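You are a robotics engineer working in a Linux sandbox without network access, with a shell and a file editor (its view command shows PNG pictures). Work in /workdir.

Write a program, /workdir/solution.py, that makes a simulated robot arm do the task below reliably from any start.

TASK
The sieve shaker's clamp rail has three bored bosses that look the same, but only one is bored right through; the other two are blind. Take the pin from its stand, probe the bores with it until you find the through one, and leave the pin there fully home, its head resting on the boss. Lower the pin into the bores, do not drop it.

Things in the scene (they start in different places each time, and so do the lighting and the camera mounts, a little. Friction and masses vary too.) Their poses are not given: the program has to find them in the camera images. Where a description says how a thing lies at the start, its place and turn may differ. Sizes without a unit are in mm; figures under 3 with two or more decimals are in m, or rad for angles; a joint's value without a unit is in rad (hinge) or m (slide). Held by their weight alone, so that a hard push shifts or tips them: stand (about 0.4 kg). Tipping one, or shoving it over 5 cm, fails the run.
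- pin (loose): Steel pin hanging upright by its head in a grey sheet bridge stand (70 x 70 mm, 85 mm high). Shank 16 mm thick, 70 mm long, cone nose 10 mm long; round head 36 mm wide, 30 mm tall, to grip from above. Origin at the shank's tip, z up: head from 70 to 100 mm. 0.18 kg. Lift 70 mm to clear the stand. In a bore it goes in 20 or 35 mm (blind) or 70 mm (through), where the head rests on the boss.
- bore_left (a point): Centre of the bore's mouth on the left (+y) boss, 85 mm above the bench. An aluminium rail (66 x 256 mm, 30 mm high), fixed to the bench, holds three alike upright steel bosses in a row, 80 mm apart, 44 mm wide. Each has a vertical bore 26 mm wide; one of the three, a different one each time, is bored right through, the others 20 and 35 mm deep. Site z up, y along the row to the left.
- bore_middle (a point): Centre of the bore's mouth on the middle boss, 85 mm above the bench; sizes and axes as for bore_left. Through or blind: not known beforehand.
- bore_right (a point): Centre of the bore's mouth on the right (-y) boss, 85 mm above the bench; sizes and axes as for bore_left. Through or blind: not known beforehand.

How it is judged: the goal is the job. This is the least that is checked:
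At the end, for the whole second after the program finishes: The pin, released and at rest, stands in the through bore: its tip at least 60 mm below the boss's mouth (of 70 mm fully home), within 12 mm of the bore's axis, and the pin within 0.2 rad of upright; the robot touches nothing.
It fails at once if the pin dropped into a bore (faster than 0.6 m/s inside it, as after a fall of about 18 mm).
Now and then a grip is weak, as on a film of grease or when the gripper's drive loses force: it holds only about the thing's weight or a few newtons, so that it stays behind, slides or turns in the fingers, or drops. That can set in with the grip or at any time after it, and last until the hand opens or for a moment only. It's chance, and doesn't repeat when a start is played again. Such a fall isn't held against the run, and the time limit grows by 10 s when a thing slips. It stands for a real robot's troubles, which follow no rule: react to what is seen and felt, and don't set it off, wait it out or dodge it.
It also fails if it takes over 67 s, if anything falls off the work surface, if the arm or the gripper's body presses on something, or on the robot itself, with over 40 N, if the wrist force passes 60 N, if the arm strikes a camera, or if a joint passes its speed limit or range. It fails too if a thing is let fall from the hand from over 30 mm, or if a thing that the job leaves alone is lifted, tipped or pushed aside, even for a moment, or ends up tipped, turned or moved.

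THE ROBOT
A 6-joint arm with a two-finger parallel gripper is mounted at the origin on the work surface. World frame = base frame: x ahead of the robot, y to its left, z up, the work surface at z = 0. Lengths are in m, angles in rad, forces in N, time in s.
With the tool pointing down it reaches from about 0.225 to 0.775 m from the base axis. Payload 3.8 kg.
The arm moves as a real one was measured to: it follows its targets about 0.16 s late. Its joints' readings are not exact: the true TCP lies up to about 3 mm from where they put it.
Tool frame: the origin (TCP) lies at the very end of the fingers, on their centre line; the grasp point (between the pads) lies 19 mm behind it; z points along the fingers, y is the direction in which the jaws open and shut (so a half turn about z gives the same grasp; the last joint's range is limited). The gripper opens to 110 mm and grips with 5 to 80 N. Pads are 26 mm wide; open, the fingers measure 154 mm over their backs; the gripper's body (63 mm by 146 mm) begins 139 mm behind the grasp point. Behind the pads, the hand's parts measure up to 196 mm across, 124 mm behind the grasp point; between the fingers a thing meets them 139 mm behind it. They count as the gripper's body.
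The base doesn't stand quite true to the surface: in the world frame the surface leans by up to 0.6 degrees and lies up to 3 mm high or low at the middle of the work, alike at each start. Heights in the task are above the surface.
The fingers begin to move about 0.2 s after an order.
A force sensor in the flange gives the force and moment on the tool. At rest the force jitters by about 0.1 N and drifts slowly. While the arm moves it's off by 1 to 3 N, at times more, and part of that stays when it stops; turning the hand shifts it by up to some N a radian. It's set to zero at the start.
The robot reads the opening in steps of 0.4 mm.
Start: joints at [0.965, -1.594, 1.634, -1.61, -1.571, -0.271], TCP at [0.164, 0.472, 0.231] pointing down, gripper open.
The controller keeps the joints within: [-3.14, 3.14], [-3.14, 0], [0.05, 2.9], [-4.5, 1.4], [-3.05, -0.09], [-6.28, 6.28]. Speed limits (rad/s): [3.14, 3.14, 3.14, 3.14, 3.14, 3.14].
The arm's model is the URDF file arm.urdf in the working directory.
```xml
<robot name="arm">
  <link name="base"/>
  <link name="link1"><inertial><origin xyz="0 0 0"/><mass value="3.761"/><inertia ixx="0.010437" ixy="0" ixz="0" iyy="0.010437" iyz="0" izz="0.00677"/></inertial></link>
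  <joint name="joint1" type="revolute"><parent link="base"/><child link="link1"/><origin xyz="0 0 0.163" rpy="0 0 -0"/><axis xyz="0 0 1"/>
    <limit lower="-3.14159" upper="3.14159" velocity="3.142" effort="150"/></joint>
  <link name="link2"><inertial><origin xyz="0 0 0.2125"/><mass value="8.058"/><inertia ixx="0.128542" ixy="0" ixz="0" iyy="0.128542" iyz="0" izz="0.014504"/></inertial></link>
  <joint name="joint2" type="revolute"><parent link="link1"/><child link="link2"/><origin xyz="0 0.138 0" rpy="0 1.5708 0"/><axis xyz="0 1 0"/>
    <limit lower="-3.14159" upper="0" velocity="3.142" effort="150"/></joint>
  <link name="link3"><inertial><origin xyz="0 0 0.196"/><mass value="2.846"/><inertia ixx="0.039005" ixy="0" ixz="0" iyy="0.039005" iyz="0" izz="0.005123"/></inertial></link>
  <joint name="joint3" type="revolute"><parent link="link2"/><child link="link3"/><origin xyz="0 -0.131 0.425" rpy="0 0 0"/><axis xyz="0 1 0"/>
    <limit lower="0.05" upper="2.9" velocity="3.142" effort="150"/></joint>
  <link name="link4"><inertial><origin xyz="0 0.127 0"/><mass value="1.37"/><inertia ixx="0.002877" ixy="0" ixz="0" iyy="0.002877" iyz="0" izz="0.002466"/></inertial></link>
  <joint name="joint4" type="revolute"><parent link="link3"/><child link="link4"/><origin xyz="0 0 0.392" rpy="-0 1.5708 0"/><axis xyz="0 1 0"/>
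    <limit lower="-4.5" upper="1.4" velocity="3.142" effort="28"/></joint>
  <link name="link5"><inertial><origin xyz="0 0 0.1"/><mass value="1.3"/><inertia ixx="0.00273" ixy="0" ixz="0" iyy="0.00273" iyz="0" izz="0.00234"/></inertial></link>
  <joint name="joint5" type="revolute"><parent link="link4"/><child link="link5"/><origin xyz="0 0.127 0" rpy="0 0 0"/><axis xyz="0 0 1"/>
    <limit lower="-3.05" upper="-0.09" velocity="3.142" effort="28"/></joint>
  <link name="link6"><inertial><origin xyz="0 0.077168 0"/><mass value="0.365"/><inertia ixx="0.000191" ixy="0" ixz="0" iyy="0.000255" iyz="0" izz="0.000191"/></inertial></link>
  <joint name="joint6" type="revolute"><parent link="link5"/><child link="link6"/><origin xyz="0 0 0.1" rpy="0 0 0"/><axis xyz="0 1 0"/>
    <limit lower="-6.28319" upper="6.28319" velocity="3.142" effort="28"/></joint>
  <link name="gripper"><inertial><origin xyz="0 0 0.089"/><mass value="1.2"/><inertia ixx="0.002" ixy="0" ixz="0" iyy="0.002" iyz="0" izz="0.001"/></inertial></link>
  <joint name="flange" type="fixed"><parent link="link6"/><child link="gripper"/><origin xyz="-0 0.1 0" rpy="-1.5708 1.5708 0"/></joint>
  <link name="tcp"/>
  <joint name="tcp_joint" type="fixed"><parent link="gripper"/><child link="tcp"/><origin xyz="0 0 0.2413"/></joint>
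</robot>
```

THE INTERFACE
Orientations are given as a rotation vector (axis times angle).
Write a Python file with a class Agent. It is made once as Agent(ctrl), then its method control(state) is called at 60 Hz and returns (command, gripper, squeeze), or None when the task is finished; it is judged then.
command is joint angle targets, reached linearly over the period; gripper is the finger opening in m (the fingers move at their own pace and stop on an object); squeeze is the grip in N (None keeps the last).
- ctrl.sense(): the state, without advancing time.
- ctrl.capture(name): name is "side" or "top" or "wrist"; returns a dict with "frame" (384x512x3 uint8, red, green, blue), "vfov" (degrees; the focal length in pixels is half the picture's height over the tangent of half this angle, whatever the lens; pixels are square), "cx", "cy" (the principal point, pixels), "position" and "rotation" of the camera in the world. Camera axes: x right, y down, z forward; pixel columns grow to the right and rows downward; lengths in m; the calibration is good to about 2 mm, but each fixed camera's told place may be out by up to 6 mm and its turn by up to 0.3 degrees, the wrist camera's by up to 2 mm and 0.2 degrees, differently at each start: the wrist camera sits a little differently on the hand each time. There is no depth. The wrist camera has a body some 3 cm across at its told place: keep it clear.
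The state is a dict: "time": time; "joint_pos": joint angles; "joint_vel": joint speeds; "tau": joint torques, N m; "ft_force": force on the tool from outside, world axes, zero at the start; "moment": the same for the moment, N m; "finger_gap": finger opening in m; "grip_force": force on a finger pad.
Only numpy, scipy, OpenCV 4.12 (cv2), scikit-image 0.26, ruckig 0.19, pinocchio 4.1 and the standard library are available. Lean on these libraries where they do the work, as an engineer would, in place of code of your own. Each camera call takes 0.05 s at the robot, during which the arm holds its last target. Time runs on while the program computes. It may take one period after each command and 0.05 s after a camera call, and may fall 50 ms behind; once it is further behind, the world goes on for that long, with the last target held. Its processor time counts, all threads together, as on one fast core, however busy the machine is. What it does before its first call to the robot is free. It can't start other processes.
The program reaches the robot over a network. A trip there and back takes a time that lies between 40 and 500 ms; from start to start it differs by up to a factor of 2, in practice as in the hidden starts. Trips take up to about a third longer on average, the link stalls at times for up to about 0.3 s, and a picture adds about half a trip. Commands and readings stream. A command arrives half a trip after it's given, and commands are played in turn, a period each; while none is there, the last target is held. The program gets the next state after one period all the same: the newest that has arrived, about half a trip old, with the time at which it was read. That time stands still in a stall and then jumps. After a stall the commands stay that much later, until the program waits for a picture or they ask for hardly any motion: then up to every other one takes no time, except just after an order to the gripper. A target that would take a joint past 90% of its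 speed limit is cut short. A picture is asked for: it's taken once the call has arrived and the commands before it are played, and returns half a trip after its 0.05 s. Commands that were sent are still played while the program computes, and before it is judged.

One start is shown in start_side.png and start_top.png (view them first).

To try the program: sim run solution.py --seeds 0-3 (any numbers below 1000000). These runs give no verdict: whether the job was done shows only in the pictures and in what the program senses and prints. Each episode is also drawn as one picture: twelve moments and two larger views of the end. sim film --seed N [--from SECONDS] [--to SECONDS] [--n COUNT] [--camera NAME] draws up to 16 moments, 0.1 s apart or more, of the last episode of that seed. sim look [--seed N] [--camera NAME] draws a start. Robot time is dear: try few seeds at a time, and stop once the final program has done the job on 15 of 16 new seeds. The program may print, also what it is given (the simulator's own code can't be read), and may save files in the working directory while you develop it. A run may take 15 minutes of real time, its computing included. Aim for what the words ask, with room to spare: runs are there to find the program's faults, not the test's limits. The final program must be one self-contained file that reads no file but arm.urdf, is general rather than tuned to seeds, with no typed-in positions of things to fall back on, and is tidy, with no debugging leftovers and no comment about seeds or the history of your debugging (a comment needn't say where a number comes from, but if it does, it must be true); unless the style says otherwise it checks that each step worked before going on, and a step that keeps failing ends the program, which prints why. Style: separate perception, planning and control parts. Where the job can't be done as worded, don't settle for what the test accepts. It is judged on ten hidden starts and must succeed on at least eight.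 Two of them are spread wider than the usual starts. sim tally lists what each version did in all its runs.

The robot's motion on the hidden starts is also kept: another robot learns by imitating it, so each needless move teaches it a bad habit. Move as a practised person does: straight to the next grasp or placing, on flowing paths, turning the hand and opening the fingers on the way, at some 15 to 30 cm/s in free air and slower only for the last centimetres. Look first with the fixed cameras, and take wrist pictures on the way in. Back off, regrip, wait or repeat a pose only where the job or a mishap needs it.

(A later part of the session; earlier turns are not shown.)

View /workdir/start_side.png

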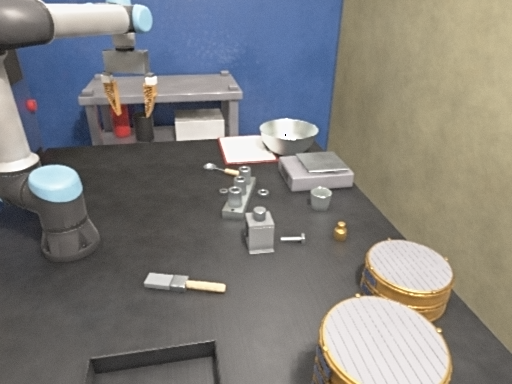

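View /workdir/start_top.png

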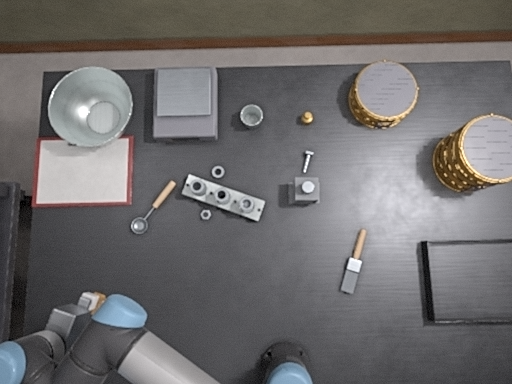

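```bash
cd /workdir; cat > solution.py <<'E'
"""Take the pin from its stand, probe the rail's bores and leave it home in the through one.

Perception matches edge models to pictures, planning picks hand poses, control moves and
feels, and Agent runs the steps of the job and checks each.

A pose is [x, y, z, yaw, tilt]: a turn about the vertical, then a lean about the turned y axis.
A hand with no tilt points straight down. The pin's pose is that of the centre of its head.
"""
from collections import deque
from dataclasses import dataclass
from itertools import product

import cv2
import numpy as np
import pinocchio
import ruckig
from scipy import fft
from scipy.spatial.transform import Rotation
from scipy.stats import qmc
from skimage.feature import peak_local_max

DT = 1 / 60

HEAD_RADIUS, HEAD_HEIGHT = 0.018, 0.030
SHANK_RADIUS, SHANK_LENGTH, NOSE_LENGTH, TIP_RADIUS = 0.008, 0.070, 0.010, 0.003
HEAD_TO_TIP = SHANK_LENGTH + HEAD_HEIGHT / 2
STAND_WIDTH = 0.070
RAIL_WIDTH, RAIL_LENGTH, RAIL_HEIGHT = 0.066, 0.256, 0.030
BOSS_RADIUS, BORE_RADIUS, BORE_OFFSETS = 0.022, 0.013, (0.080, 0.0, -0.080)
BORE_NAMES = ("left", "middle", "right")
BLIND_DEPTHS = (0.020, 0.035)
SEAT_HEIGHT = 0.085  # top of the stand and of the bosses
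CHAMFER = 0.0004


class Failure(Exception):
    """The job cannot go on."""


class PinLost(Exception):
    """The pin is no longer between the fingers."""


def up(height):
    return np.array([0, 0, height, 0, 0.0])


def wrap(angle):
    return (angle + np.pi) % (2 * np.pi) - np.pi


def unit(vectors):
    return vectors / (np.linalg.norm(vectors, axis=-1, keepdims=True) + 1e-9)


def axes(poses):
    """Rotation matrix of a pose, or of each of an array of poses."""
    return Rotation.from_euler("ZY", np.asarray(poses)[..., 3:]).as_matrix()


def seat(holder, along=0.0):
    """Pose of the pin when it hangs in the stand, or is home in a bore along the rail."""
    return holder + np.r_[axes(holder) @ [0, along, SEAT_HEIGHT + HEAD_HEIGHT / 2], 0, 0]


# ------------------------------------------------------------------------------ perception

def edge_field(image, blur):
    """Per pixel, the gradient's doubled angle as a vector whose length saturates at one."""
    image = cv2.GaussianBlur(image, (0, 0), blur)
    scale = (blur + 0.3) / 32
    gx, gy = cv2.Scharr(image, -1, 1, 0, scale=scale), cv2.Scharr(image, -1, 0, 1, scale=scale)
    xx, yy, xy = (cv2.transform(p, np.full((1, 3), 1 / 3)) for p in (gx * gx, gy * gy, gx * gy))
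    norm = xx + yy + 5 * np.sqrt(xx + yy) + 1e-6
    return cv2.merge([(xx - yy) / norm, 2 * xy / norm])


class View:
    """A picture and its calibration."""

    def __init__(self, shot):
        self.image = shot["frame"].astype(np.float32)
        self.eye = np.asarray(shot["position"], float)
        self.rotation = Rotation.from_rotvec(shot["rotation"]).as_matrix()
        focal = self.image.shape[0] / 2 / np.tan(np.radians(shot["vfov"]) / 2)
        lens = np.array([[focal, 0, shot["cx"]], [0, focal, shot["cy"]], [0, 0, 1]])
        self.matrix = lens @ self.rotation.T
        self._edges = {}

    def project(self, points):
        rays = (points - self.eye) @ self.matrix.T
        return (rays[..., :2] / rays[..., 2:]).astype(np.float32)

    def edges(self, blur):
        if blur not in self._edges:
            self._edges[blur] = edge_field(self.image, blur)
        return self._edges[blur]

    def plan(self, grid, height):
        """The picture resampled on a level grid: columns along x, rows along y."""
        cells = np.column_stack([[grid.cell, 0, 0], [0, grid.cell, 0],
                                 np.r_[grid.corner, height] - self.eye])
        return cv2.warpPerspective(self.image, self.matrix @ cells, grid.size,
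                                   flags=cv2.INTER_LINEAR | cv2.WARP_INVERSE_MAP,
                                   borderMode=cv2.BORDER_REPLICATE)


@dataclass
class Grid:
    corner: tuple
    cell: float
    size: tuple

    def point(self, row, column):
        return np.add(self.corner, self.cell * np.array([column, row]))


BENCH = Grid((0.2, -0.54), 0.003, (216, 360))


def circle(radius, z, count, y=0.0):
    """Edge elements of a level circle: rows of a position and the step along the edge."""
    angle = np.arange(count) * 2 * np.pi / count
    c, s, zero = radius * np.cos(angle), radius * np.sin(angle), np.zeros(count)
    return np.c_[c, s + y, zero + z, np.c_[-s, c, zero] * 2 * np.pi / count]


def polyline(corners, spacing):
    """Edge elements of the straight lines from corner to corner."""
    corners, rows = np.array(corners, float), []
    for a, b in zip(corners, corners[1:]):
        count = max(1, round(np.linalg.norm(b - a) / spacing))
        step = (b - a) / count
        rows += [np.r_[a + (i + 0.5) * step, step] for i in range(count)]
    return np.array(rows)


def rectangle(width, length, z, spacing):
    signs = ((1, 1), (-1, 1), (-1, -1), (1, -1), (1, 1))
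    return polyline([(a * width / 2, b * length / 2, z) for a, b in signs], spacing)


class EdgeModel:
    """The sharp edges of a rigid thing, and ways to match them to pictures."""

    SCATTER = 2 * qmc.Sobol(5, scramble=False).random(256)[1:] - 1  # starts with the origin
    ROUNDS = ((2.5, 1.0), (2.5, 0.5), (1.4, 0.3), (1.4, 0.18), (0.7, 0.1), (0.7, 0.05))

    def __init__(self, *parts):
        self.elements = np.vstack(parts)

    def outline(self, eyes):
        """Points and steps in the thing's frame, as seen from each of the eye points."""
        return self.elements[:, :3], self.elements[:, 3:]

    def score(self, views, poses, blur=0.7):
        """How well the outline lies on the pictures' edges at each pose, from -1 to 1."""
        poses = np.atleast_2d(poses)
        turns, total = axes(poses), 0.0
        for view in views:
            eyes = (view.eye - poses[:, None, :3]) @ turns
            points, steps = self.outline(eyes)
            to_image = (view.matrix @ turns).transpose(0, 2, 1)
            rays, steps = (points - eyes) @ to_image, steps @ to_image
            u, v = rays[..., 0] / rays[..., 2], rays[..., 1] / rays[..., 2]
            du, dv = steps[..., 0] - u * steps[..., 2], steps[..., 1] - v * steps[..., 2]
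            length = np.sqrt(du * du + dv * dv) + 1e-9
            field = cv2.remap(view.edges(blur), u.astype(np.float32), v.astype(np.float32),
                              cv2.INTER_LINEAR)
            match = (field[..., 0] * (dv * dv - du * du) - 2 * field[..., 1] * du * dv) / length
            total = total + match.sum(-1) / length.sum(-1)
        return total / len(views)

    def fit(self, views, pose, spread):
        """Best pose nearby and its score. spread: a range per coordinate, or rows of ranges."""
        spread = np.diag(spread) if np.ndim(spread) == 1 else np.array(spread)
        scatter = self.SCATTER[:, :len(spread)] @ spread
        for blur, shrink in self.ROUNDS:
            poses = pose + shrink * scatter
            scores = self.score(views, poses, blur)
            best = poses[np.argsort(-scores)[:6]]
            choices = np.array([best[0], best.mean(0)])
            scores = self.score(views, choices, blur)
            pose = choices[scores.argmax()]
        return pose, scores.max()

    def sweep(self, view, grid, yaws, count):
        """The likeliest level poses anywhere on the grid, by correlation."""
        heights = self.elements[:, 2]
        spectra = {z: fft.fft2(edge_field(view.plan(grid, z), 0.6).view(np.complex64)[..., 0])
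                   for z in np.unique(heights)}
        cells = self.elements[:, :2] @ [1, 1j] / grid.cell
        tangents = unit(self.elements[:, 3:5]) @ [1, 1j]
        scores = []
        for turn in np.exp(1j * yaws):
            total = 0
            for z, spectrum in spectra.items():
                at, along = np.round(cells[heights == z] * turn), tangents[heights == z] * turn
                kernel = np.zeros_like(spectrum)
                np.add.at(kernel, (at.imag.astype(int), at.real.astype(int)), -along * along)
                total = total + spectrum * fft.fft2(kernel).conj()
            scores.append(fft.ifft2(total).real)
        scores = np.array(scores)
        peaks = peak_local_max(scores.max(0), min_distance=6, num_peaks=count, threshold_rel=0.4)
        return [np.r_[grid.point(i, j), 0, yaws[scores[:, i, j].argmax()], 0] for i, j in peaks]


PIN_PROFILE = np.array([(HEAD_RADIUS, 0, HEAD_HEIGHT / 2), (HEAD_RADIUS, 0, -HEAD_HEIGHT / 2),
                        (SHANK_RADIUS, 0, -HEAD_HEIGHT / 2),
                        (SHANK_RADIUS, 0, NOSE_LENGTH - HEAD_TO_TIP),
                        (TIP_RADIUS, 0, -HEAD_TO_TIP)])


class PinModel(EdgeModel):
    """The whole pin: its rims, and the flanks that bound it from a given eye point."""

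    def __init__(self):
        super().__init__(circle(HEAD_RADIUS - CHAMFER, HEAD_HEIGHT / 2, 32),
                         circle(HEAD_RADIUS - CHAMFER, -HEAD_HEIGHT / 2, 24),
                         circle(TIP_RADIUS, -HEAD_TO_TIP, 6))
        self.flank = np.vstack([polyline(PIN_PROFILE[:2], 0.005), polyline(PIN_PROFILE[2:], 0.005)])

    def outline(self, eyes):
        side = unit(np.cross(eyes, [0, 0, 1]))
        radial, axial = self.flank[:, [0, 0, 0, 3, 3, 3]], self.flank * [0, 0, 1, 0, 0, 1]
        flanks = [axial + sign * radial * np.tile(side, 2) for sign in (1, -1)]
        rims = np.broadcast_to(self.elements, (len(eyes), *self.elements.shape))
        elements = np.concatenate([rims, *flanks], axis=1)
        points, steps = elements[..., :3], elements[..., 3:]
        sight, hidden = unit(eyes - points), False
        for distance in (0.004, 0.02, 0.045, 0.07):
            x, y, z = np.moveaxis(points + distance * sight, -1, 0)
            hidden |= (x * x + y * y < (HEAD_RADIUS - CHAMFER) ** 2) & (abs(z) < HEAD_HEIGHT / 2)
        return points, steps * ~hidden[..., None]


RAIL = EdgeModel(rectangle(RAIL_WIDTH, RAIL_LENGTH, RAIL_HEIGHT, 0.007),
                 *(circle(radius, SEAT_HEIGHT, 20, y) for y in BORE_OFFSETS
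                   for radius in (BORE_RADIUS, BOSS_RADIUS - CHAMFER)))
STAND = EdgeModel(rectangle(STAND_WIDTH, STAND_WIDTH, SEAT_HEIGHT, 0.005),
                  circle(HEAD_RADIUS - CHAMFER, SEAT_HEIGHT + HEAD_HEIGHT, 40))
HEAD = EdgeModel(circle(HEAD_RADIUS - CHAMFER, HEAD_HEIGHT / 2, 48))
MOUTH = EdgeModel(circle(BORE_RADIUS, -HEAD_HEIGHT / 2, 32))
PIN = PinModel()
LYING_PIN = EdgeModel(polyline([(z, sign * r, HEAD_RADIUS) for sign in (1, -1)
                                for r, _, z in PIN_PROFILE[::sign]]
                               + [(HEAD_HEIGHT / 2, HEAD_RADIUS, HEAD_RADIUS)], 0.003))
GOOD_MATCH = 0.33


def best_fit(model, views, guesses, spread):
    """The best match around any of the guesses, or None if there is no good one."""
    fits = [model.fit(views, guess, spread) for guess in guesses]
    pose, score = max(fits, key=lambda fit: fit[1], default=(None, 0))
    return pose if score > GOOD_MATCH else None


def find_fixtures(top):
    """Poses of the rail and of the stand in the top picture; None for one that isn't seen."""
    spread = [0.004, 0.004, 0, 0.08, 0]
    guesses = RAIL.sweep(top, BENCH, np.radians(np.arange(-90, 90, 3)), 1)
    rail = best_fit(RAIL, [top], guesses, spread)
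    if rail is None:
        return None, None
    guesses = [guess for guess in STAND.sweep(top, BENCH, np.radians(np.arange(-45, 45, 6)), 12)
               if box_distance(guess[:3], rail, RAIL_WIDTH, RAIL_LENGTH, 1) > STAND_WIDTH / 2]
    return rail, best_fit(STAND, [top], guesses[:3], spread)


def bore_brightness(top, rail):
    """Brightness of the darkest part of each bore. A deeper one tends to be darker."""
    disc = np.vstack([circle(r, -HEAD_HEIGHT / 2, 12)[:, :3] for r in (0.003, 0.006, 0.009)])
    pixels = top.project(np.array([seat(rail, y)[:3] + disc for y in BORE_OFFSETS]))
    return np.percentile(cv2.remap(top.image, pixels, None, cv2.INTER_LINEAR).mean(-1), 15, axis=1)


def refine_fixture(model, wrist, guess):
    """Pose of the rail or of the stand from close by, its height included."""
    rough, _ = model.fit([wrist], guess, [0.016, 0.016, 0, 0.03, 0])
    sight = wrist.eye - seat(rough)[:3]
    spread = np.diag([0.002, 0.002, 0, 0.03, 0])[:4]
    spread[2, :3] = 0.008 * unit(sight)
    return best_fit(model, [wrist], [rough], spread)


def pin_is_seated(wrist, place):
    """Whether the head is seen resting at the given seat, covering its hole."""
    _, head = HEAD.fit([wrist], place, [0.006, 0.006, 0.002, 0, 0])
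    _, mouth = MOUTH.fit([wrist], place, [0.002, 0.002, 0, 0, 0])
    return head > max(GOOD_MATCH, mouth)


def find_held_pin(wrist, expected, may_have_turned):
    """Pose of the pin between the fingers, which it may have slid along."""
    _, across, along = (np.r_[axis, 0, 0] for axis in axes(expected).T)
    pose = best_fit(HEAD, [wrist], [expected], [0.02 * along, 0.003 * across])
    if pose is not None and may_have_turned:
        pose, _ = PIN.fit([wrist], pose, [[0, 0, 0, 0, 0.2], 0.005 * along, 0.001 * across])
    return pose


def find_fallen_pin(views, spot, rail):
    """Pose of the pin lying about or leaning in a blind bore, from two wrist pictures."""
    grid = Grid(spot - 0.192, 0.002, (192, 192))
    groups = []
    for view in views:
        for flat in LYING_PIN.sweep(view, grid, np.radians(np.arange(0, 360, 5)), 4):
            head = flat + up(HEAD_RADIUS)
            sight = view.eye - head[:3]
            groups.append([head + np.r_[sight * rise / sight[2], 0, lean] for rise, lean in
                           product(np.arange(0, 0.1, 0.004), np.radians(np.arange(50, 125, 10)))])
    for y, depth in product(BORE_OFFSETS, BLIND_DEPTHS):
        poses = seat(rail, y) + [[0, 0, -(HEAD_HEIGHT + depth - NOSE_LENGTH) / 2, yaw, lean]
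                                 for yaw in np.radians(np.arange(0, 360, 8))
                                 for lean in np.radians(np.arange(0, 50, 4))]
        poses[:, :3] += axes(poses)[:, :, 2] * (HEAD_TO_TIP - (depth + NOSE_LENGTH) / 2)
        groups.append(poses)
    guesses = np.array([group[PIN.score(views, group, 1.4).argmax()] for group in groups])
    guesses = guesses[np.argsort(-PIN.score(views, guesses, 1.4))[:4]]
    return best_fit(PIN, views, guesses, [0.004, 0.004, 0.007, 0.1, 0.15])


def changed_spots(before, after, stand):
    """Places on the bench, the stand aside, where two top pictures differ most."""
    gain = np.median(before.image) / np.median(after.image)
    change = abs(gain * after.plan(BENCH, RAIL_HEIGHT) - before.plan(BENCH, RAIL_HEIGHT)).mean(-1)
    head = seat(stand)[:3] - before.eye
    vacated = before.eye + head * (RAIL_HEIGHT - before.eye[2]) / head[2]
    centre = np.round((vacated[:2] - BENCH.corner) / BENCH.cell).astype(int)
    cv2.circle(change, centre.tolist(), round(1.5 * HEAD_RADIUS / BENCH.cell), 0, -1)
    change = cv2.GaussianBlur(np.clip(change - 10, 0, 30), (0, 0), 6)
    return [BENCH.point(i, j) for i, j in
            peak_local_max(change, min_distance=15, threshold_abs=2, num_peaks=2)]


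# -------------------------------------------------------------------------------- planning

OPENING = 0.066
NARROW_OPENING = 0.052
GRIP_DEPTH = 0.007  # of the fingertips past the head's centre
LOOK_HEIGHT = 0.075  # of the hand over a seated pin, for a wrist picture
CARRY_HEIGHT = SHANK_LENGTH + 0.030  # leaves room for a pin that has slid down in the fingers


class Kinematics:
    DOWN = np.diag([-1.0, 1.0, -1.0])  # tool axes in the axes of a hand pose
    COMFORT = np.array([[-2.9, -2.9, 0.35, -4.2, -2.6, -6.0], [2.9, -0.2, 2.6, 1.1, -0.55, 6.0]])

    def __init__(self):
        self.model = pinocchio.buildModelFromUrdf("arm.urdf")
        self.data = self.model.createData()
        self.tcp = self.model.getFrameId("tcp")

    def pose(self, joints):
        pinocchio.framesForwardKinematics(self.model, self.data, np.asarray(joints))
        frame = self.data.oMf[self.tcp]
        turn = frame.rotation @ self.DOWN
        return np.r_[frame.translation, np.arctan2(-turn[0, 1], turn[1, 1]),
                     np.arctan2(-turn[2, 0], turn[2, 2])]

    def solve(self, pose, joints):
        """Joint angles for a hand pose, starting from nearby ones."""
        turn = axes(pose) @ self.DOWN
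        for _ in range(4):
            jacobian = pinocchio.computeFrameJacobian(self.model, self.data, joints, self.tcp,
                                                      pinocchio.LOCAL_WORLD_ALIGNED)
            pinocchio.framesForwardKinematics(self.model, self.data, joints)
            frame = self.data.oMf[self.tcp]
            error = np.r_[pose[:3] - frame.translation, pinocchio.log3(turn @ frame.rotation.T)]
            joints = joints + jacobian.T @ np.linalg.solve(
                jacobian @ jacobian.T + 1e-5 * np.eye(6), error)
        return joints

    def follow(self, start, end, joints, camera):
        """Joint angles after a straight move, or None if the arm can't make it with ease."""
        for pose in np.linspace(start, end, 16):
            joints = self.solve(pose, joints)
            elbow, wrist1, wrist2 = (self.data.oMi[i].translation for i in (3, 4, 5))
            links = np.vstack([np.linspace(elbow, wrist1, 16), np.linspace(wrist1, wrist2, 6)])
            room = np.linalg.norm(links - pose[:3] - axes(pose) @ camera, axis=1).min()
            if room < 0.08 or np.any(joints < self.COMFORT[0]) or np.any(joints > self.COMFORT[1]):
                return None
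        return joints


@dataclass
class Hold:
    """How the pin sits in the hand."""
    offset: np.ndarray  # centre of the head in the hand's axes
    tilt: float  # tilt of the hand at which the pin hangs upright
    yaw: float  # yaw of the hand at the rail

    def hand(self, pin):
        """Hand pose that has the pin upright at the given place."""
        pose = np.r_[pin[:3], self.yaw, self.tilt]
        return pose - np.r_[axes(pose) @ self.offset, 0, 0]

    def pin(self, hand):
        return hand + np.r_[axes(hand) @ self.offset, 0, -self.tilt]


def hold_from_above(rail):
    """The usual hold, with the jaws along the row so that the camera sees all three bores."""
    return Hold(np.array([0, 0, GRIP_DEPTH]), 0.0, rail[3])


def box_distance(points, pose, width, length, height):
    """Signed distance of points from a box that stands on the bench."""
    local = (points - pose[:3]) @ axes(pose)
    beyond = abs(local) - [width / 2, length / 2, height]
    return np.linalg.norm(np.maximum(beyond, 0), axis=-1) + np.minimum(beyond.max(-1), 0)


def hand_clearance(hand, camera, rail, stand):
    """Least distance of the narrowly opened hand from the rail, its bosses and the stand."""
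    fingers = [(x, side * (NARROW_OPENING / 2 + back * (0.004 + 0.3 * z)), z) for x, side, back, z
               in product((-0.013, 0, 0.013), (1, -1), (0, 1), np.linspace(0, 0.14, 15))]
    body = list(product((-0.032, 0, 0.032), np.linspace(-0.098, 0.098, 9), (0.143, 0.18)))
    lens = camera + 0.02 * np.vstack([np.eye(3), -np.eye(3)])
    points = hand[:3] + np.vstack([fingers, body, lens]) @ axes(hand).T
    distances = [box_distance(points, rail, RAIL_WIDTH, RAIL_LENGTH, RAIL_HEIGHT),
                 box_distance(points, stand, STAND_WIDTH, STAND_WIDTH, SEAT_HEIGHT)]
    for y in BORE_OFFSETS:
        radial = np.linalg.norm(points[:, :2] - seat(rail, y)[:2], axis=1) - BOSS_RADIUS
        distances.append(np.maximum(radial, points[:, 2] - rail[2] - SEAT_HEIGHT))
    return np.min(distances)


@dataclass
class Pickup:
    """Hand poses for taking up a fallen pin, and the hold that results."""
    above: np.ndarray
    ready: np.ndarray
    grasp: np.ndarray
    freed: np.ndarray
    hold: Hold


def plan_pickup(kinematics, start, joints, camera, pin, rail, stand):
    """The easiest way to take a fallen pin by its head and bring it upright, or None.

    What the hand doesn't match of the pin's lean at the grasp, it leans the other way later.
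    """
    lean = pin[4]
    lying = abs(lean) > np.radians(52)
    slants = np.radians([40, 48, 56, 64] if lying else [0, 15, 30, -15])
    plans = []
    for slant, side, turns in product(slants, (1, -1), (0, -1, 1)):
        yaw = wrap(pin[3] + (side < 0) * np.pi) + 2 * np.pi * turns
        grasp = np.r_[pin[:3], yaw, side * (lean - slant)]
        if abs(yaw) > 4.2 or abs(grasp[4]) > np.radians(52):
            continue
        back, along = np.r_[axes(grasp)[:, 2], 0, 0], np.r_[axes(pin)[:, 2], 0, 0]
        grasp += 0.006 * abs(np.sin(slant)) * along - GRIP_DEPTH * back
        freed = grasp + (up(0.03) if lying else 0.04 * along)
        clearance, ready = max(
            ((min(hand_clearance(pose, camera, rail, stand)
                  for pose in np.linspace(grasp, grasp + way, 5)), grasp + way)
             for way in (0.045 * back, up(0.045))), key=lambda option: min(option[0], 0.01))
        above = np.r_[ready[:2], seat(rail)[2] + CARRY_HEIGHT + 0.01, ready[3:]]
        raised = kinematics.follow(start, above, joints, camera) if clearance > -0.002 else None
        if raised is None or kinematics.follow(above, grasp, raised, camera) is None:
            continue
        for swing in sorted(np.radians(np.arange(-180, 181, 30)), key=abs):
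            hold = Hold((pin[:3] - grasp[:3]) @ axes(grasp), -side * slant, yaw + swing)
            ends = [hold.hand(seat(rail, y) + up(z))
                    for y, z in product(BORE_OFFSETS[::2], (0, CARRY_HEIGHT))]
            if all(kinematics.follow(above, end, raised, camera) is not None for end in ends):
                camera_low = hold.tilt * camera[0] > 0
                cost = (abs(yaw - start[3]) + abs(swing) + 4 * abs(slant) + 3 * camera_low
                        + 10 * max(0, abs(grasp[4]) - 0.7) + 800 * max(0, 0.01 - clearance))
                plans.append((cost, Pickup(above, ready, grasp, freed, hold)))
                break
    return min(plans, key=lambda plan: plan[0], default=(0, None))[1]


def stroke(change, speed):
    """Pose increments, one per period, of a jerk-limited straight move from rest to rest."""
    length = max(np.linalg.norm(change[:3]), 0.2 * abs(change[3]), 0.35 * abs(change[4]), 1e-6)
    request, profile = ruckig.InputParameter(1), ruckig.Trajectory(1)
    request.target_position, request.max_velocity = [length], [speed]
    request.max_acceleration, request.max_jerk = [0.8], [6.0]
    ruckig.Ruckig(1).calculate(request, profile)
    times = np.linspace(0, profile.duration, int(profile.duration / DT) + 2)
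    return np.outer(np.diff([profile.at_time(t)[0][0] for t in times]), change / length)


# --------------------------------------------------------------------------------- control

TRAVEL_SPEED, NEAR_SPEED, ENTRY_SPEED, TOUCH_SPEED = 0.28, 0.16, 0.07, 0.014
SQUEEZE = 18.0  # lets the pin slide before a push on it can overload the wrist
LIGHT_TOUCH, FIRM_TOUCH = 2.2, 7.0
HELD_GAPS = (0.028, 0.040)


class Arm:
    """Streams targets. The methods that take time are generators, yielding once a period."""

    def __init__(self, kinematics, state):
        self.kinematics, self.state = kinematics, state
        self.joints = np.array(state["joint_pos"])
        self.target = kinematics.pose(self.joints)
        self.steps = np.zeros((0, 5))
        self.opening = state["finger_gap"]
        self.holding = False
        self.stale = 0  # periods since the last fresh reading

    def read(self, state):
        self.stale = self.stale + 1 if state["time"] == self.state["time"] else 0
        self.state = state

    def command(self):
        self.target = self.target + self.steps[:1].sum(0)
        self.steps = self.steps[1:]
        self.joints = self.kinematics.solve(self.target, self.joints)
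        return self.joints, self.opening, SQUEEZE

    @property
    def goal(self):
        return self.target + self.steps.sum(0)

    @property
    def measured(self):
        return self.kinematics.pose(self.state["joint_pos"])

    def tick(self):
        yield
        if self.holding and self.state["finger_gap"] < HELD_GAPS[0]:
            self.holding = False
            raise PinLost

    def start(self, pose, speed):
        """Lay a move over what is left of the earlier ones, which rounds the corner."""
        short, self.steps = sorted([self.steps, stroke(pose - self.goal, speed)], key=len)
        self.steps[:len(short)] += short

    def move(self, pose, speed=TRAVEL_SPEED, blend=0.0):
        """Move until the pose is within the blend distance."""
        self.start(pose, speed)
        while np.linalg.norm(self.steps.sum(0) * [1, 1, 1, 0.2, 0.2]) > blend:
            yield from self.tick()

    def brake(self):
        step = self.steps[:1].sum(0)
        periods = int(np.linalg.norm(step[:3]) / (1.2 * DT ** 2)) + 4
        self.steps = np.outer(np.linspace(1, 0, periods), step)

    def approach(self, pose):
        """Move in slowly. If the hand meets something, give way and return False."""
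        rest = self.state["ft_force"]
        self.start(pose, 0.025)
        while len(self.steps):
            yield from self.tick()
            if np.linalg.norm(self.state["ft_force"] - rest) > FIRM_TOUCH:
                back = 0.002 * unit(self.measured[:3] - pose[:3])
                self.give_way(self.measured[:3] + back)
                return False
        return True

    def give_way(self, position):
        """Take the target, which runs ahead of the arm, quickly back to a position."""
        self.steps = np.tile(np.r_[position - self.target[:3], 0, 0] / 4, (4, 1))

    def grip(self):
        """Close the fingers; returns whether they stopped on the head and press it firmly."""
        self.opening = 0.0
        gaps = deque(maxlen=4)
        for _ in range(round(2 / DT)):
            yield from self.tick()
            if not self.stale:
                gaps.append(self.state["finger_gap"])
            if len(gaps) == gaps.maxlen and max(gaps) < HELD_GAPS[1] and np.ptp(gaps) < 0.001:
                self.holding = gaps[-1] > HELD_GAPS[0] and self.state["grip_force"] > SQUEEZE / 2
                break
        return self.holding

    def release(self, opening=OPENING):
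        self.opening, self.holding = opening, False
        for _ in range(round(2 / DT)):
            yield from self.tick()
            if self.state["finger_gap"] > HELD_GAPS[1]:
                return
        raise Failure("the fingers don't open")

    def feel_down(self, zones):
        """Lower the hand until it touches, creeping through the (top, bottom) height zones.

        Returns the hand's height at the touch and whether the touch was firm; a touch that
        stays light means that the pin slides in the fingers. Stops at the last zone's bottom.
        """
        forces = deque(maxlen=45)
        speed, floor, settling = 0.0, zones[-1][1], 0.0
        while settling < 0.5:
            height = self.target[2]
            ahead = min((max(height - top, 0) for top, bottom in zones if height > bottom),
                        default=0)
            speed = min(speed + 0.6 * DT, ENTRY_SPEED, np.sqrt(TOUCH_SPEED ** 2 + 0.7 * ahead))
            if height <= floor or self.stale > 2:
                speed = 0.0
            self.target = self.target - up(speed * DT)
            yield from self.tick()
            if self.stale:
                continue
            settling += DT * (height <= floor)
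            forces.append(self.state["ft_force"][2])
            free, latest = np.median(forces), list(forces)[-3:]
            if min(latest) > free + LIGHT_TOUCH or latest[-1] > free + FIRM_TOUCH:
                touch, speed = self.measured[2], 0.0
                push = yield from self.lasting_push(free)
                if push > LIGHT_TOUCH:
                    firm = push > FIRM_TOUCH
                    if firm:
                        self.give_way(np.r_[self.target[:2], touch])
                    return touch, firm
        return floor, False

    def lasting_push(self, free):
        """The upward force on the halted hand; returns at once when it grows firm."""
        pushes = []
        while len(pushes) < 15:
            if not self.stale:
                pushes.append(self.state["ft_force"][2] - free)
                if len(pushes) > 1 and pushes[-1] > FIRM_TOUCH:
                    return pushes[-1]
            yield from self.tick()
        return np.median(pushes[5:])


# --------------------------------------------------------------------------------- the job

TRIES = 4
DEPTH_TOLERANCE = 0.005


class Agent:
    def __init__(self, ctrl):
        self.ctrl = ctrl
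        self.kinematics = Kinematics()
        self.arm = Arm(self.kinematics, ctrl.sense())
        self.parked = self.arm.target
        self.first_top = self.camera = self.camera_axes = self.rail = self.stand = None
        self.untried = []
        self.job = self.run()

    def control(self, state):
        self.arm.read(state)
        try:
            next(self.job)
        except StopIteration:
            return None
        except Failure as reason:
            print(f"Giving up: {reason}.")
            return None
        return self.arm.command()

    def run(self):
        self.survey()
        fetch = self.take_from_stand()
        for _ in range(TRIES):
            try:
                hold = yield from fetch
                yield from self.probe_bores(hold)
                spot = self.bore()[:2]
            except PinLost:
                print("The pin slipped out of the fingers.")
                spot = self.arm.measured[:2]
                self.arm.brake()
                self.arm.opening = OPENING
            if (yield from self.seated_at(self.bore(), spot)):
                print(f"The pin is home in the {BORE_NAMES[self.untried[0]]} bore.")
                return
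            in_stand = yield from self.seated_at(seat(self.stand), spot)
            fetch = self.take_from_stand() if in_stand else self.take_fallen(spot)
        raise Failure("the pin keeps getting away")

    def look(self, camera="wrist"):
        return View(self.ctrl.capture(camera))

    def hand_in(self, wrist):
        """The hand's pose at the moment of a wrist picture."""
        turn = wrist.rotation @ self.camera_axes.T
        return np.r_[wrist.eye - turn @ self.camera, self.arm.target[3:]]

    def bore(self):
        """The pin's home pose in the bore whose turn it is."""
        return seat(self.rail, BORE_OFFSETS[self.untried[0]])

    def survey(self):
        """Find the rail and the stand, rank the bores and learn the wrist camera's mount."""
        for _ in range(TRIES):
            self.first_top = self.look("top")
            self.rail, self.stand = find_fixtures(self.first_top)
            if self.stand is not None:
                break
        else:
            raise Failure("the rail and the stand aren't both seen from above")
        self.untried = list(np.argsort(bore_brightness(self.first_top, self.rail)))
        wrist = self.look()
        self.camera = (wrist.eye - self.parked[:3]) @ axes(self.parked)
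        self.camera_axes = axes(self.parked).T @ wrist.rotation

    def measure(self, model, guess, name):
        """A fixture's pose by the wrist camera, and the picture that gave it."""
        for _ in range(TRIES):
            wrist = self.look()
            pose = refine_fixture(model, wrist, guess)
            if pose is not None:
                return pose, wrist
        raise Failure(f"the wrist camera doesn't see the {name}")

    def take_from_stand(self):
        arm, hold = self.arm, hold_from_above(self.rail)
        arm.opening = OPENING
        yield from arm.move(hold.hand(seat(self.stand) + up(LOOK_HEIGHT)))
        self.stand, _ = self.measure(STAND, self.stand, "pin in its stand")
        grasp = hold.hand(seat(self.stand))
        yield from arm.move(grasp, NEAR_SPEED, blend=0.0005)
        yield from self.grip_head(OPENING)
        yield from arm.move(grasp + up(CARRY_HEIGHT + 0.005), blend=0.02)
        return hold

    def grip_head(self, opening):
        for _ in range(TRIES):
            if (yield from self.arm.grip()):
                return
            if self.arm.state["finger_gap"] < HELD_GAPS[0]:
                yield from self.arm.release(opening)
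                raise PinLost
            print("The grip is not firm; gripping again.")
            yield from self.arm.release(opening)
        raise Failure("the fingers get no firm grip on the head")

    def probe_bores(self, hold):
        """Try the bores in turn until the head comes to rest on a boss, and let go there."""
        arm = self.arm
        unsure, misses = True, 0
        while misses < TRIES:
            over = hold.hand(self.bore() + up(CARRY_HEIGHT if unsure else SHANK_LENGTH + 0.022))
            yield from arm.move(over, blend=0.0 if unsure else 0.004)
            if unsure:
                self.rail, wrist = self.measure(RAIL, self.rail, "rail")
                hold = self.check_hold(hold, wrist, misses > 0 or hold.tilt != 0)
            depth, firm = yield from self.probe(hold)
            expected = min(abs(depth - d) for d in (*BLIND_DEPTHS, SHANK_LENGTH)) < DEPTH_TOLERANCE
            unsure = not (firm and expected)
            if unsure:
                yield from arm.move(arm.goal)
                wrist = self.look()
                hold = self.check_hold(hold, wrist, False)
                depth = SHANK_LENGTH + self.bore()[2] - hold.pin(self.hand_in(wrist))[2]
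            print(f"The pin goes {depth * 1000:.0f} mm into the {BORE_NAMES[self.untried[0]]} bore"
                  + ("." if firm else " and slides in the fingers."))
            if depth > SHANK_LENGTH - 2 * DEPTH_TOLERANCE:
                yield from arm.release()
                return
            if BLIND_DEPTHS[0] / 2 < depth < BLIND_DEPTHS[1] + 2 * DEPTH_TOLERANCE:
                blind = self.untried.pop(0)
                if not self.untried:
                    self.untried = [(blind + i) % 3 for i in (1, 2, 3)]
                    unsure, misses = True, misses + TRIES // 2
            else:
                unsure, misses = True, misses + 1
            rise = hold.hand(self.bore() + up(CARRY_HEIGHT))[2] - arm.goal[2]
            yield from arm.move(arm.goal + up(rise), NEAR_SPEED, blend=0.018)
        raise Failure("the pin doesn't go home in any bore")

    def check_hold(self, hold, wrist, may_have_turned):
        """The hold as the wrist picture shows it, or unchanged if the pin isn't made out."""
        hand = self.hand_in(wrist)
        pin = find_held_pin(wrist, hold.pin(hand), may_have_turned)
        if pin is None:
            return hold
        return Hold((pin[:3] - hand[:3]) @ axes(hand), hand[4] - pin[4], hold.yaw)

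    def probe(self, hold):
        """Lower the pin into the bore; returns its depth at the touch and if that was firm."""
        home = hold.hand(self.bore())
        mouth = home[2] + SHANK_LENGTH
        yield from self.arm.move(np.r_[home[:2], self.arm.goal[2], home[3:]], blend=0.004)
        zones = [(mouth - BLIND_DEPTHS[0] + DEPTH_TOLERANCE,
                  mouth - BLIND_DEPTHS[1] - DEPTH_TOLERANCE - 0.004),
                 (home[2] + DEPTH_TOLERANCE, home[2] - 2 * DEPTH_TOLERANCE)]
        touch, firm = yield from self.arm.feel_down(zones)
        return mouth - touch, firm

    def go_over(self, pose):
        """Rise to the height of a hand pose, then move across to it."""
        arm = self.arm
        if pose[2] > arm.goal[2] + 0.02:
            yield from arm.move(arm.goal + up(pose[2] - arm.goal[2]), blend=0.025)
        yield from arm.move(pose)

    def seated_at(self, place, spot):
        """If the pin left the hand near a seat, look from above whether it rests in it."""
        if np.linalg.norm(place[:2] - spot) > 0.03:
            return False
        yield from self.go_over(hold_from_above(self.rail).hand(place + up(LOOK_HEIGHT)))
        return any(pin_is_seated(self.look(), place) for _ in range(2))

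    def search_near(self, spot):
        """Look at a spot from two sides; returns the pin's pose if it is seen there."""
        bearing = np.arctan2(spot[1], spot[0])
        radius = np.clip(np.linalg.norm(spot) - 0.02, 0.3, 0.72)
        self.arm.opening = 0.11
        views = []
        for side in (0.05, -0.05):
            pose = np.array([0, 0, 0.21, bearing, 0])
            pose[:3] += axes(pose) @ [radius, side, 0]
            yield from self.go_over(pose)
            views.append(self.look())
        return find_fallen_pin(views, spot, self.rail)

    def search(self, spot):
        pin = yield from self.search_near(spot)
        if pin is not None:
            return pin
        yield from self.arm.move(self.parked)
        for spot in changed_spots(self.first_top, self.look("top"), self.stand):
            pin = yield from self.search_near(spot)
            if pin is not None:
                return pin
        raise Failure("the fallen pin is nowhere to be seen")

    def take_fallen(self, spot):
        arm = self.arm
        pin = yield from self.search(spot)
        plan = plan_pickup(self.kinematics, arm.target, arm.joints, self.camera, pin,
                           self.rail, self.stand)
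        if plan is None:
            raise Failure("the pin lies where the hand can't get at it")
        arm.opening = NARROW_OPENING
        yield from arm.move(plan.above, blend=0.02)
        yield from arm.move(plan.ready, blend=0.003)
        yield from arm.approach(plan.grasp)
        yield from self.grip_head(NARROW_OPENING)
        yield from arm.move(plan.freed, NEAR_SPEED, blend=0.01)
        yield from arm.move(np.r_[plan.freed[:2], plan.above[2:]], blend=0.02)
        return plan.hold
E
cat > dbg.py <<'E'

import pickle as _p, time as _t
np.set_printoptions(precision=4,suppress=True,linewidth=200)
_fit=EdgeModel.fit
def _f(self,views,pose,spread):
    t=_t.process_time(); r=_fit(self,views,pose,spread)
    n=[k for k,v in globals().items() if v is self][0]
    _EV.append((n,r[0],r[1]))
    if VERB: print('  fit',n,r[0],'d',(r[0]-pose)*1000//.1/10,round(r[1],2),round(_t.process_time()-t,3))
    return r
EdgeModel.fit=_f
_EV=[]
class Agent(Agent):
    def __init__(s,c):
        super().__init__(c); s.shots=[]; s.log=[]; s.name='data/r%s_%d.pkl'%(TAG,int(_t.time()*1000)%10**8); _EV.clear()
    def look(s,camera='wrist'):
        x=s.ctrl.capture(camera); s.shots.append((camera,x,s.arm.target.copy(),s.arm.state)); return View(x)
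    def survey(s):
        super().survey(); print(s.name,'bright',bore_brightness(s.first_top,s.rail).round(),'rail',s.rail[[0,1,3]],'stand',s.stand[:2])
        if REV: s.untried=s.untried[::-1]
    def check_hold(s,*a):
        h=super().check_hold(*a); print('  hold',(h.offset*1000).round(1),round(h.tilt,3),'t',s.arm.state['time']); return h
    def control(s,st):
        r=super().control(st); s.log.append((st,s.arm.target.copy(),s.arm.measured))
        if r is None or (st['time']>64 and not hasattr(s,'saved')):
            s.saved=1; print('  scores',' '.join(f'{n}:{sc:.2f}' for n,_,sc in _EV)); _p.dump((s.shots,s.log,s.rail,s.stand,s.untried,_EV),open(s.name,'wb'))
        return r
E
mk(){ (cat solution.py; echo "$1"; cat dbg.py $2) > dev.py; }; declare -f mk > mk.sh
mk "TAG='a';VERB=1;REV=1"; sim run dev.py --seeds 4-6
```

```text
seed 4: ran (20.12 s, 0.17 s of it while the program computed)
  peaks (forces smoothed over 0.04 s; joint_speed as a share of its limit): {'wrist_N': 28.32, 'joint_speed': 0.2}
  printed:
      fit RAIL [ 0.5609 -0.1656  0.     -0.3437  0.    ] d [  0.9  -0.7   0.  -29.6   0. ] 0.76 0.032
      fit STAND [0.5114 0.109  0.     0.0627 0.    ] d [-0.7  1.   0.  10.3  0. ] 0.62 0.008
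      fit STAND [ 0.4808 -0.1269  0.     -0.2815  0.    ] d [  1.8  -0.9   0.  -19.8   0. ] 0.26 0.008
      fit STAND [ 0.7653 -0.1439  0.     -0.7585  0.    ] d [  1.2   0.    0.  -77.8   0. ] 0.28 0.004
    data/ra_88424795.pkl bright [83. 61. 81.] rail [ 0.5609 -0.1656 -0.3437] stand [0.5114 0.109 ]
      fit STAND [0.5158 0.1082 0.     0.0597 0.    ] d [ 4.4 -0.9  0.  -3.   0. ] 0.58 0.03
      fit STAND [ 0.5155  0.1085 -0.002   0.0644  0.    ] d [-0.4  0.3 -2.   4.6  0. ] 0.59 0.008
      fit RAIL [ 0.5664 -0.169   0.     -0.3354  0.    ] d [ 5.4 -3.4  0.   8.2  0. ] 0.69 0.027
      fit RAIL [ 0.5667 -0.1687  0.0015 -0.3343  0.    ] d [0.3 0.2 1.4 1.1 0. ] 0.69 0.015
      fit HEAD [ 0.5848 -0.0843  0.1994 -0.3437 -0.    ] d [-0.5 -1.3 -0.5  0.   0. ] 0.27 0.003
      hold [0. 0. 7.] 0.0 t 6.1667
    The pin goes 37 mm into the left bore.
    The pin goes 22 mm into the right bore.
    The pin goes 72 mm into the middle bore.
      fit HEAD [ 0.5671 -0.1688  0.0986 -0.3343  0.    ] d [ 0.3 -0.1 -3.   0.   0. ] 0.53 0.012
      fit MOUTH [ 0.5657 -0.1671  0.1015 -0.3343  0.    ] d [-1.1  1.5  0.   0.   0. ] 0.2 0.004
    The pin is home in the middle bore.
      scores RAIL:0.76 STAND:0.62 STAND:0.26 STAND:0.28 STAND:0.58 STAND:0.59 RAIL:0.69 RAIL:0.69 HEAD:0.27 HEAD:0.53 MOUTH:0.20
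seed 5: ran (22.77 s, 0.16 s of it while the program computed)
  peaks (forces smoothed over 0.04 s; joint_speed as a share of its limit): {'wrist_N': 51.34, 'joint_speed': 0.21}
  printed:
      fit RAIL [ 0.4906  0.0956  0.     -0.1788  0.    ] d [ -0.5  -0.5   0.  -21.8   0. ] 0.68 0.036
      fit STAND [ 0.6734 -0.1751  0.     -0.0576  0.    ] d [-0.6  1.8  0.  -5.3  0. ] 0.56 0.006
      fit STAND [0.7928 0.0472 0.     0.155  0.    ] d [ -1.3   2.1   0.  102.6   0. ] 0.41 0.008
      fit STAND [ 0.7773 -0.0742  0.     -0.445   0.    ] d [  1.3   0.7   0.  -78.6   0. ] 0.3 0.008
    data/ra_88424797.pkl bright [68. 40. 12.] rail [ 0.4906  0.0956 -0.1788] stand [ 0.6734 -0.1751]
      fit STAND [ 0.6764 -0.1769  0.     -0.0402  0.    ] d [ 3.  -1.8  0.  17.4  0. ] 0.58 0.024
      fit STAND [ 0.6769 -0.1768  0.0004 -0.0191  0.    ] d [ 0.4  0.1  0.4 21.   0. ] 0.61 0.004
      fit RAIL [ 0.4917  0.0961  0.     -0.18    0.    ] d [ 1.1  0.5  0.  -1.3  0. ] 0.62 0.024
      fit RAIL [ 0.4925  0.0966  0.0024 -0.1828  0.    ] d [ 0.7  0.5  2.3 -2.8  0. ] 0.63 0.012
      fit HEAD [ 0.5084  0.1682  0.2009 -0.1788 -0.    ] d [0.1 0.7 0.8 0.  0. ] 0.43 0.004
      hold [-0.   0.8  7.8] 0.0 t 8.025
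      fit HEAD [ 0.5072  0.1758  0.1496 -0.1788  0.    ] d [0.  0.5 4.7 0.  0. ] 0.44 0.015
      hold [-0.   1.3 12.6] 0.0 t 10.2833
    The pin goes 23 mm into the left bore and slides in the fingers.
      fit RAIL [ 0.4926  0.0959  0.0024 -0.1818  0.    ] d [ 0.1 -0.8  0.   0.9  0. ] 0.63 0.026
      fit RAIL [ 0.4924  0.0959  0.0018 -0.1818  0.    ] d [-0.2  0.  -0.6  0.   0. ] 0.63 0.012
      fit HEAD [ 0.4937  0.103   0.2028 -0.1788  0.    ] d [-0.2 -0.8  0.4  0.   0. ] 0.39 0.004
      hold [-0.   0.5 13.1] 0.0 t 11.6667
    The pin goes 37 mm into the middle bore.
    The pin goes 73 mm into the right bore.
      fit HEAD [ 0.4791  0.0179  0.1004 -0.1818  0.    ] d [ 1.1  0.6 -1.4  0.   0. ] 0.43 0.014
      fit MOUTH [ 0.475   0.0163  0.1018 -0.1818  0.    ] d [-3. -1.  0.  0.  0.] 0.13 0.004
    The pin is home in the right bore.
      scores RAIL:0.68 STAND:0.56 STAND:0.41 STAND:0.30 STAND:0.58 STAND:0.61 RAIL:0.62 RAIL:0.63 HEAD:0.43 HEAD:0.44 RAIL:0.63 RAIL:0.63 HEAD:0.39 HEAD:0.43 MOUTH:0.13
seed 6: ran (20.6 s, 0.18 s of it while the program computed)
  peaks (forces smoothed over 0.04 s; joint_speed as a share of its limit): {'wrist_N': 29.09, 'joint_speed': 0.18}
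  printed:
      fit RAIL [ 0.4801 -0.1979  0.     -0.0939  0.    ] d [ 1.   0.   0.  10.7  0. ] 0.72 0.032
      fit STAND [ 0.5268  0.2728  0.     -0.3047  0.    ] d [-0.3 -0.3  0.  61.8  0. ] 0.68 0.004
      fit STAND [ 0.4065 -0.1402  0.     -0.0982  0.    ] d [-0.6  0.7  0.  58.8  0. ] 0.33 0.008
      fit STAND [ 0.7761 -0.0933  0.      0.3075  0.    ] d [  0.   -0.3   0.  -59.1   0. ] 0.29 0.004
    data/ra_88424795.pkl bright [136.  72.  76.] rail [ 0.4801 -0.1979 -0.0939] stand [0.5268 0.2728]
      fit STAND [ 0.5289  0.2742  0.     -0.3237  0.    ] d [  2.1   1.4   0.  -19.    0. ] 0.65 0.022
      fit STAND [ 0.529   0.2741  0.0006 -0.3148  0.    ] d [ 0.1 -0.1  0.5  8.8  0. ] 0.65 0.008
      fit RAIL [ 0.4791 -0.1978  0.     -0.1065  0.    ] d [ -1.    0.1   0.  -12.7   0. ] 0.63 0.028
      fit RAIL [ 0.4803 -0.1973  0.0041 -0.1014  0.    ] d [1.1 0.5 4.1 5.  0. ] 0.68 0.012
      fit HEAD [ 0.4885 -0.1102  0.2026 -0.0939 -0.    ] d [0.  0.3 2.7 0.  0. ] 0.53 0.004
      hold [-0.   0.4  9.7] 0.0 t 6.75
    The pin goes 20 mm into the left bore.
    The pin goes 35 mm into the right bore.
    The pin goes 71 mm into the middle bore.
      fit HEAD [ 0.48   -0.1977  0.102  -0.1014  0.    ] d [-0.4 -0.4 -2.2  0.   0. ] 0.58 0.012
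      fit MOUTH [ 0.4766 -0.199   0.1041 -0.1014  0.    ] d [-3.7 -1.8  0.   0.   0. ] 0.18 0.004
    The pin is home in the middle bore.
      scores RAIL:0.72 STAND:0.68 STAND:0.33 STAND:0.29 STAND:0.65 STAND:0.65 RAIL:0.63 RAIL:0.68 HEAD:0.53 HEAD:0.58 MOUTH:0.18
seed 4 drawn, picture: /workdir/pics/film_21_4.png
seed 5 drawn, picture: /workdir/pics/film_21_5.png
seed 6 drawn, picture: /workdir/pics/film_21_6.png
3 run
```

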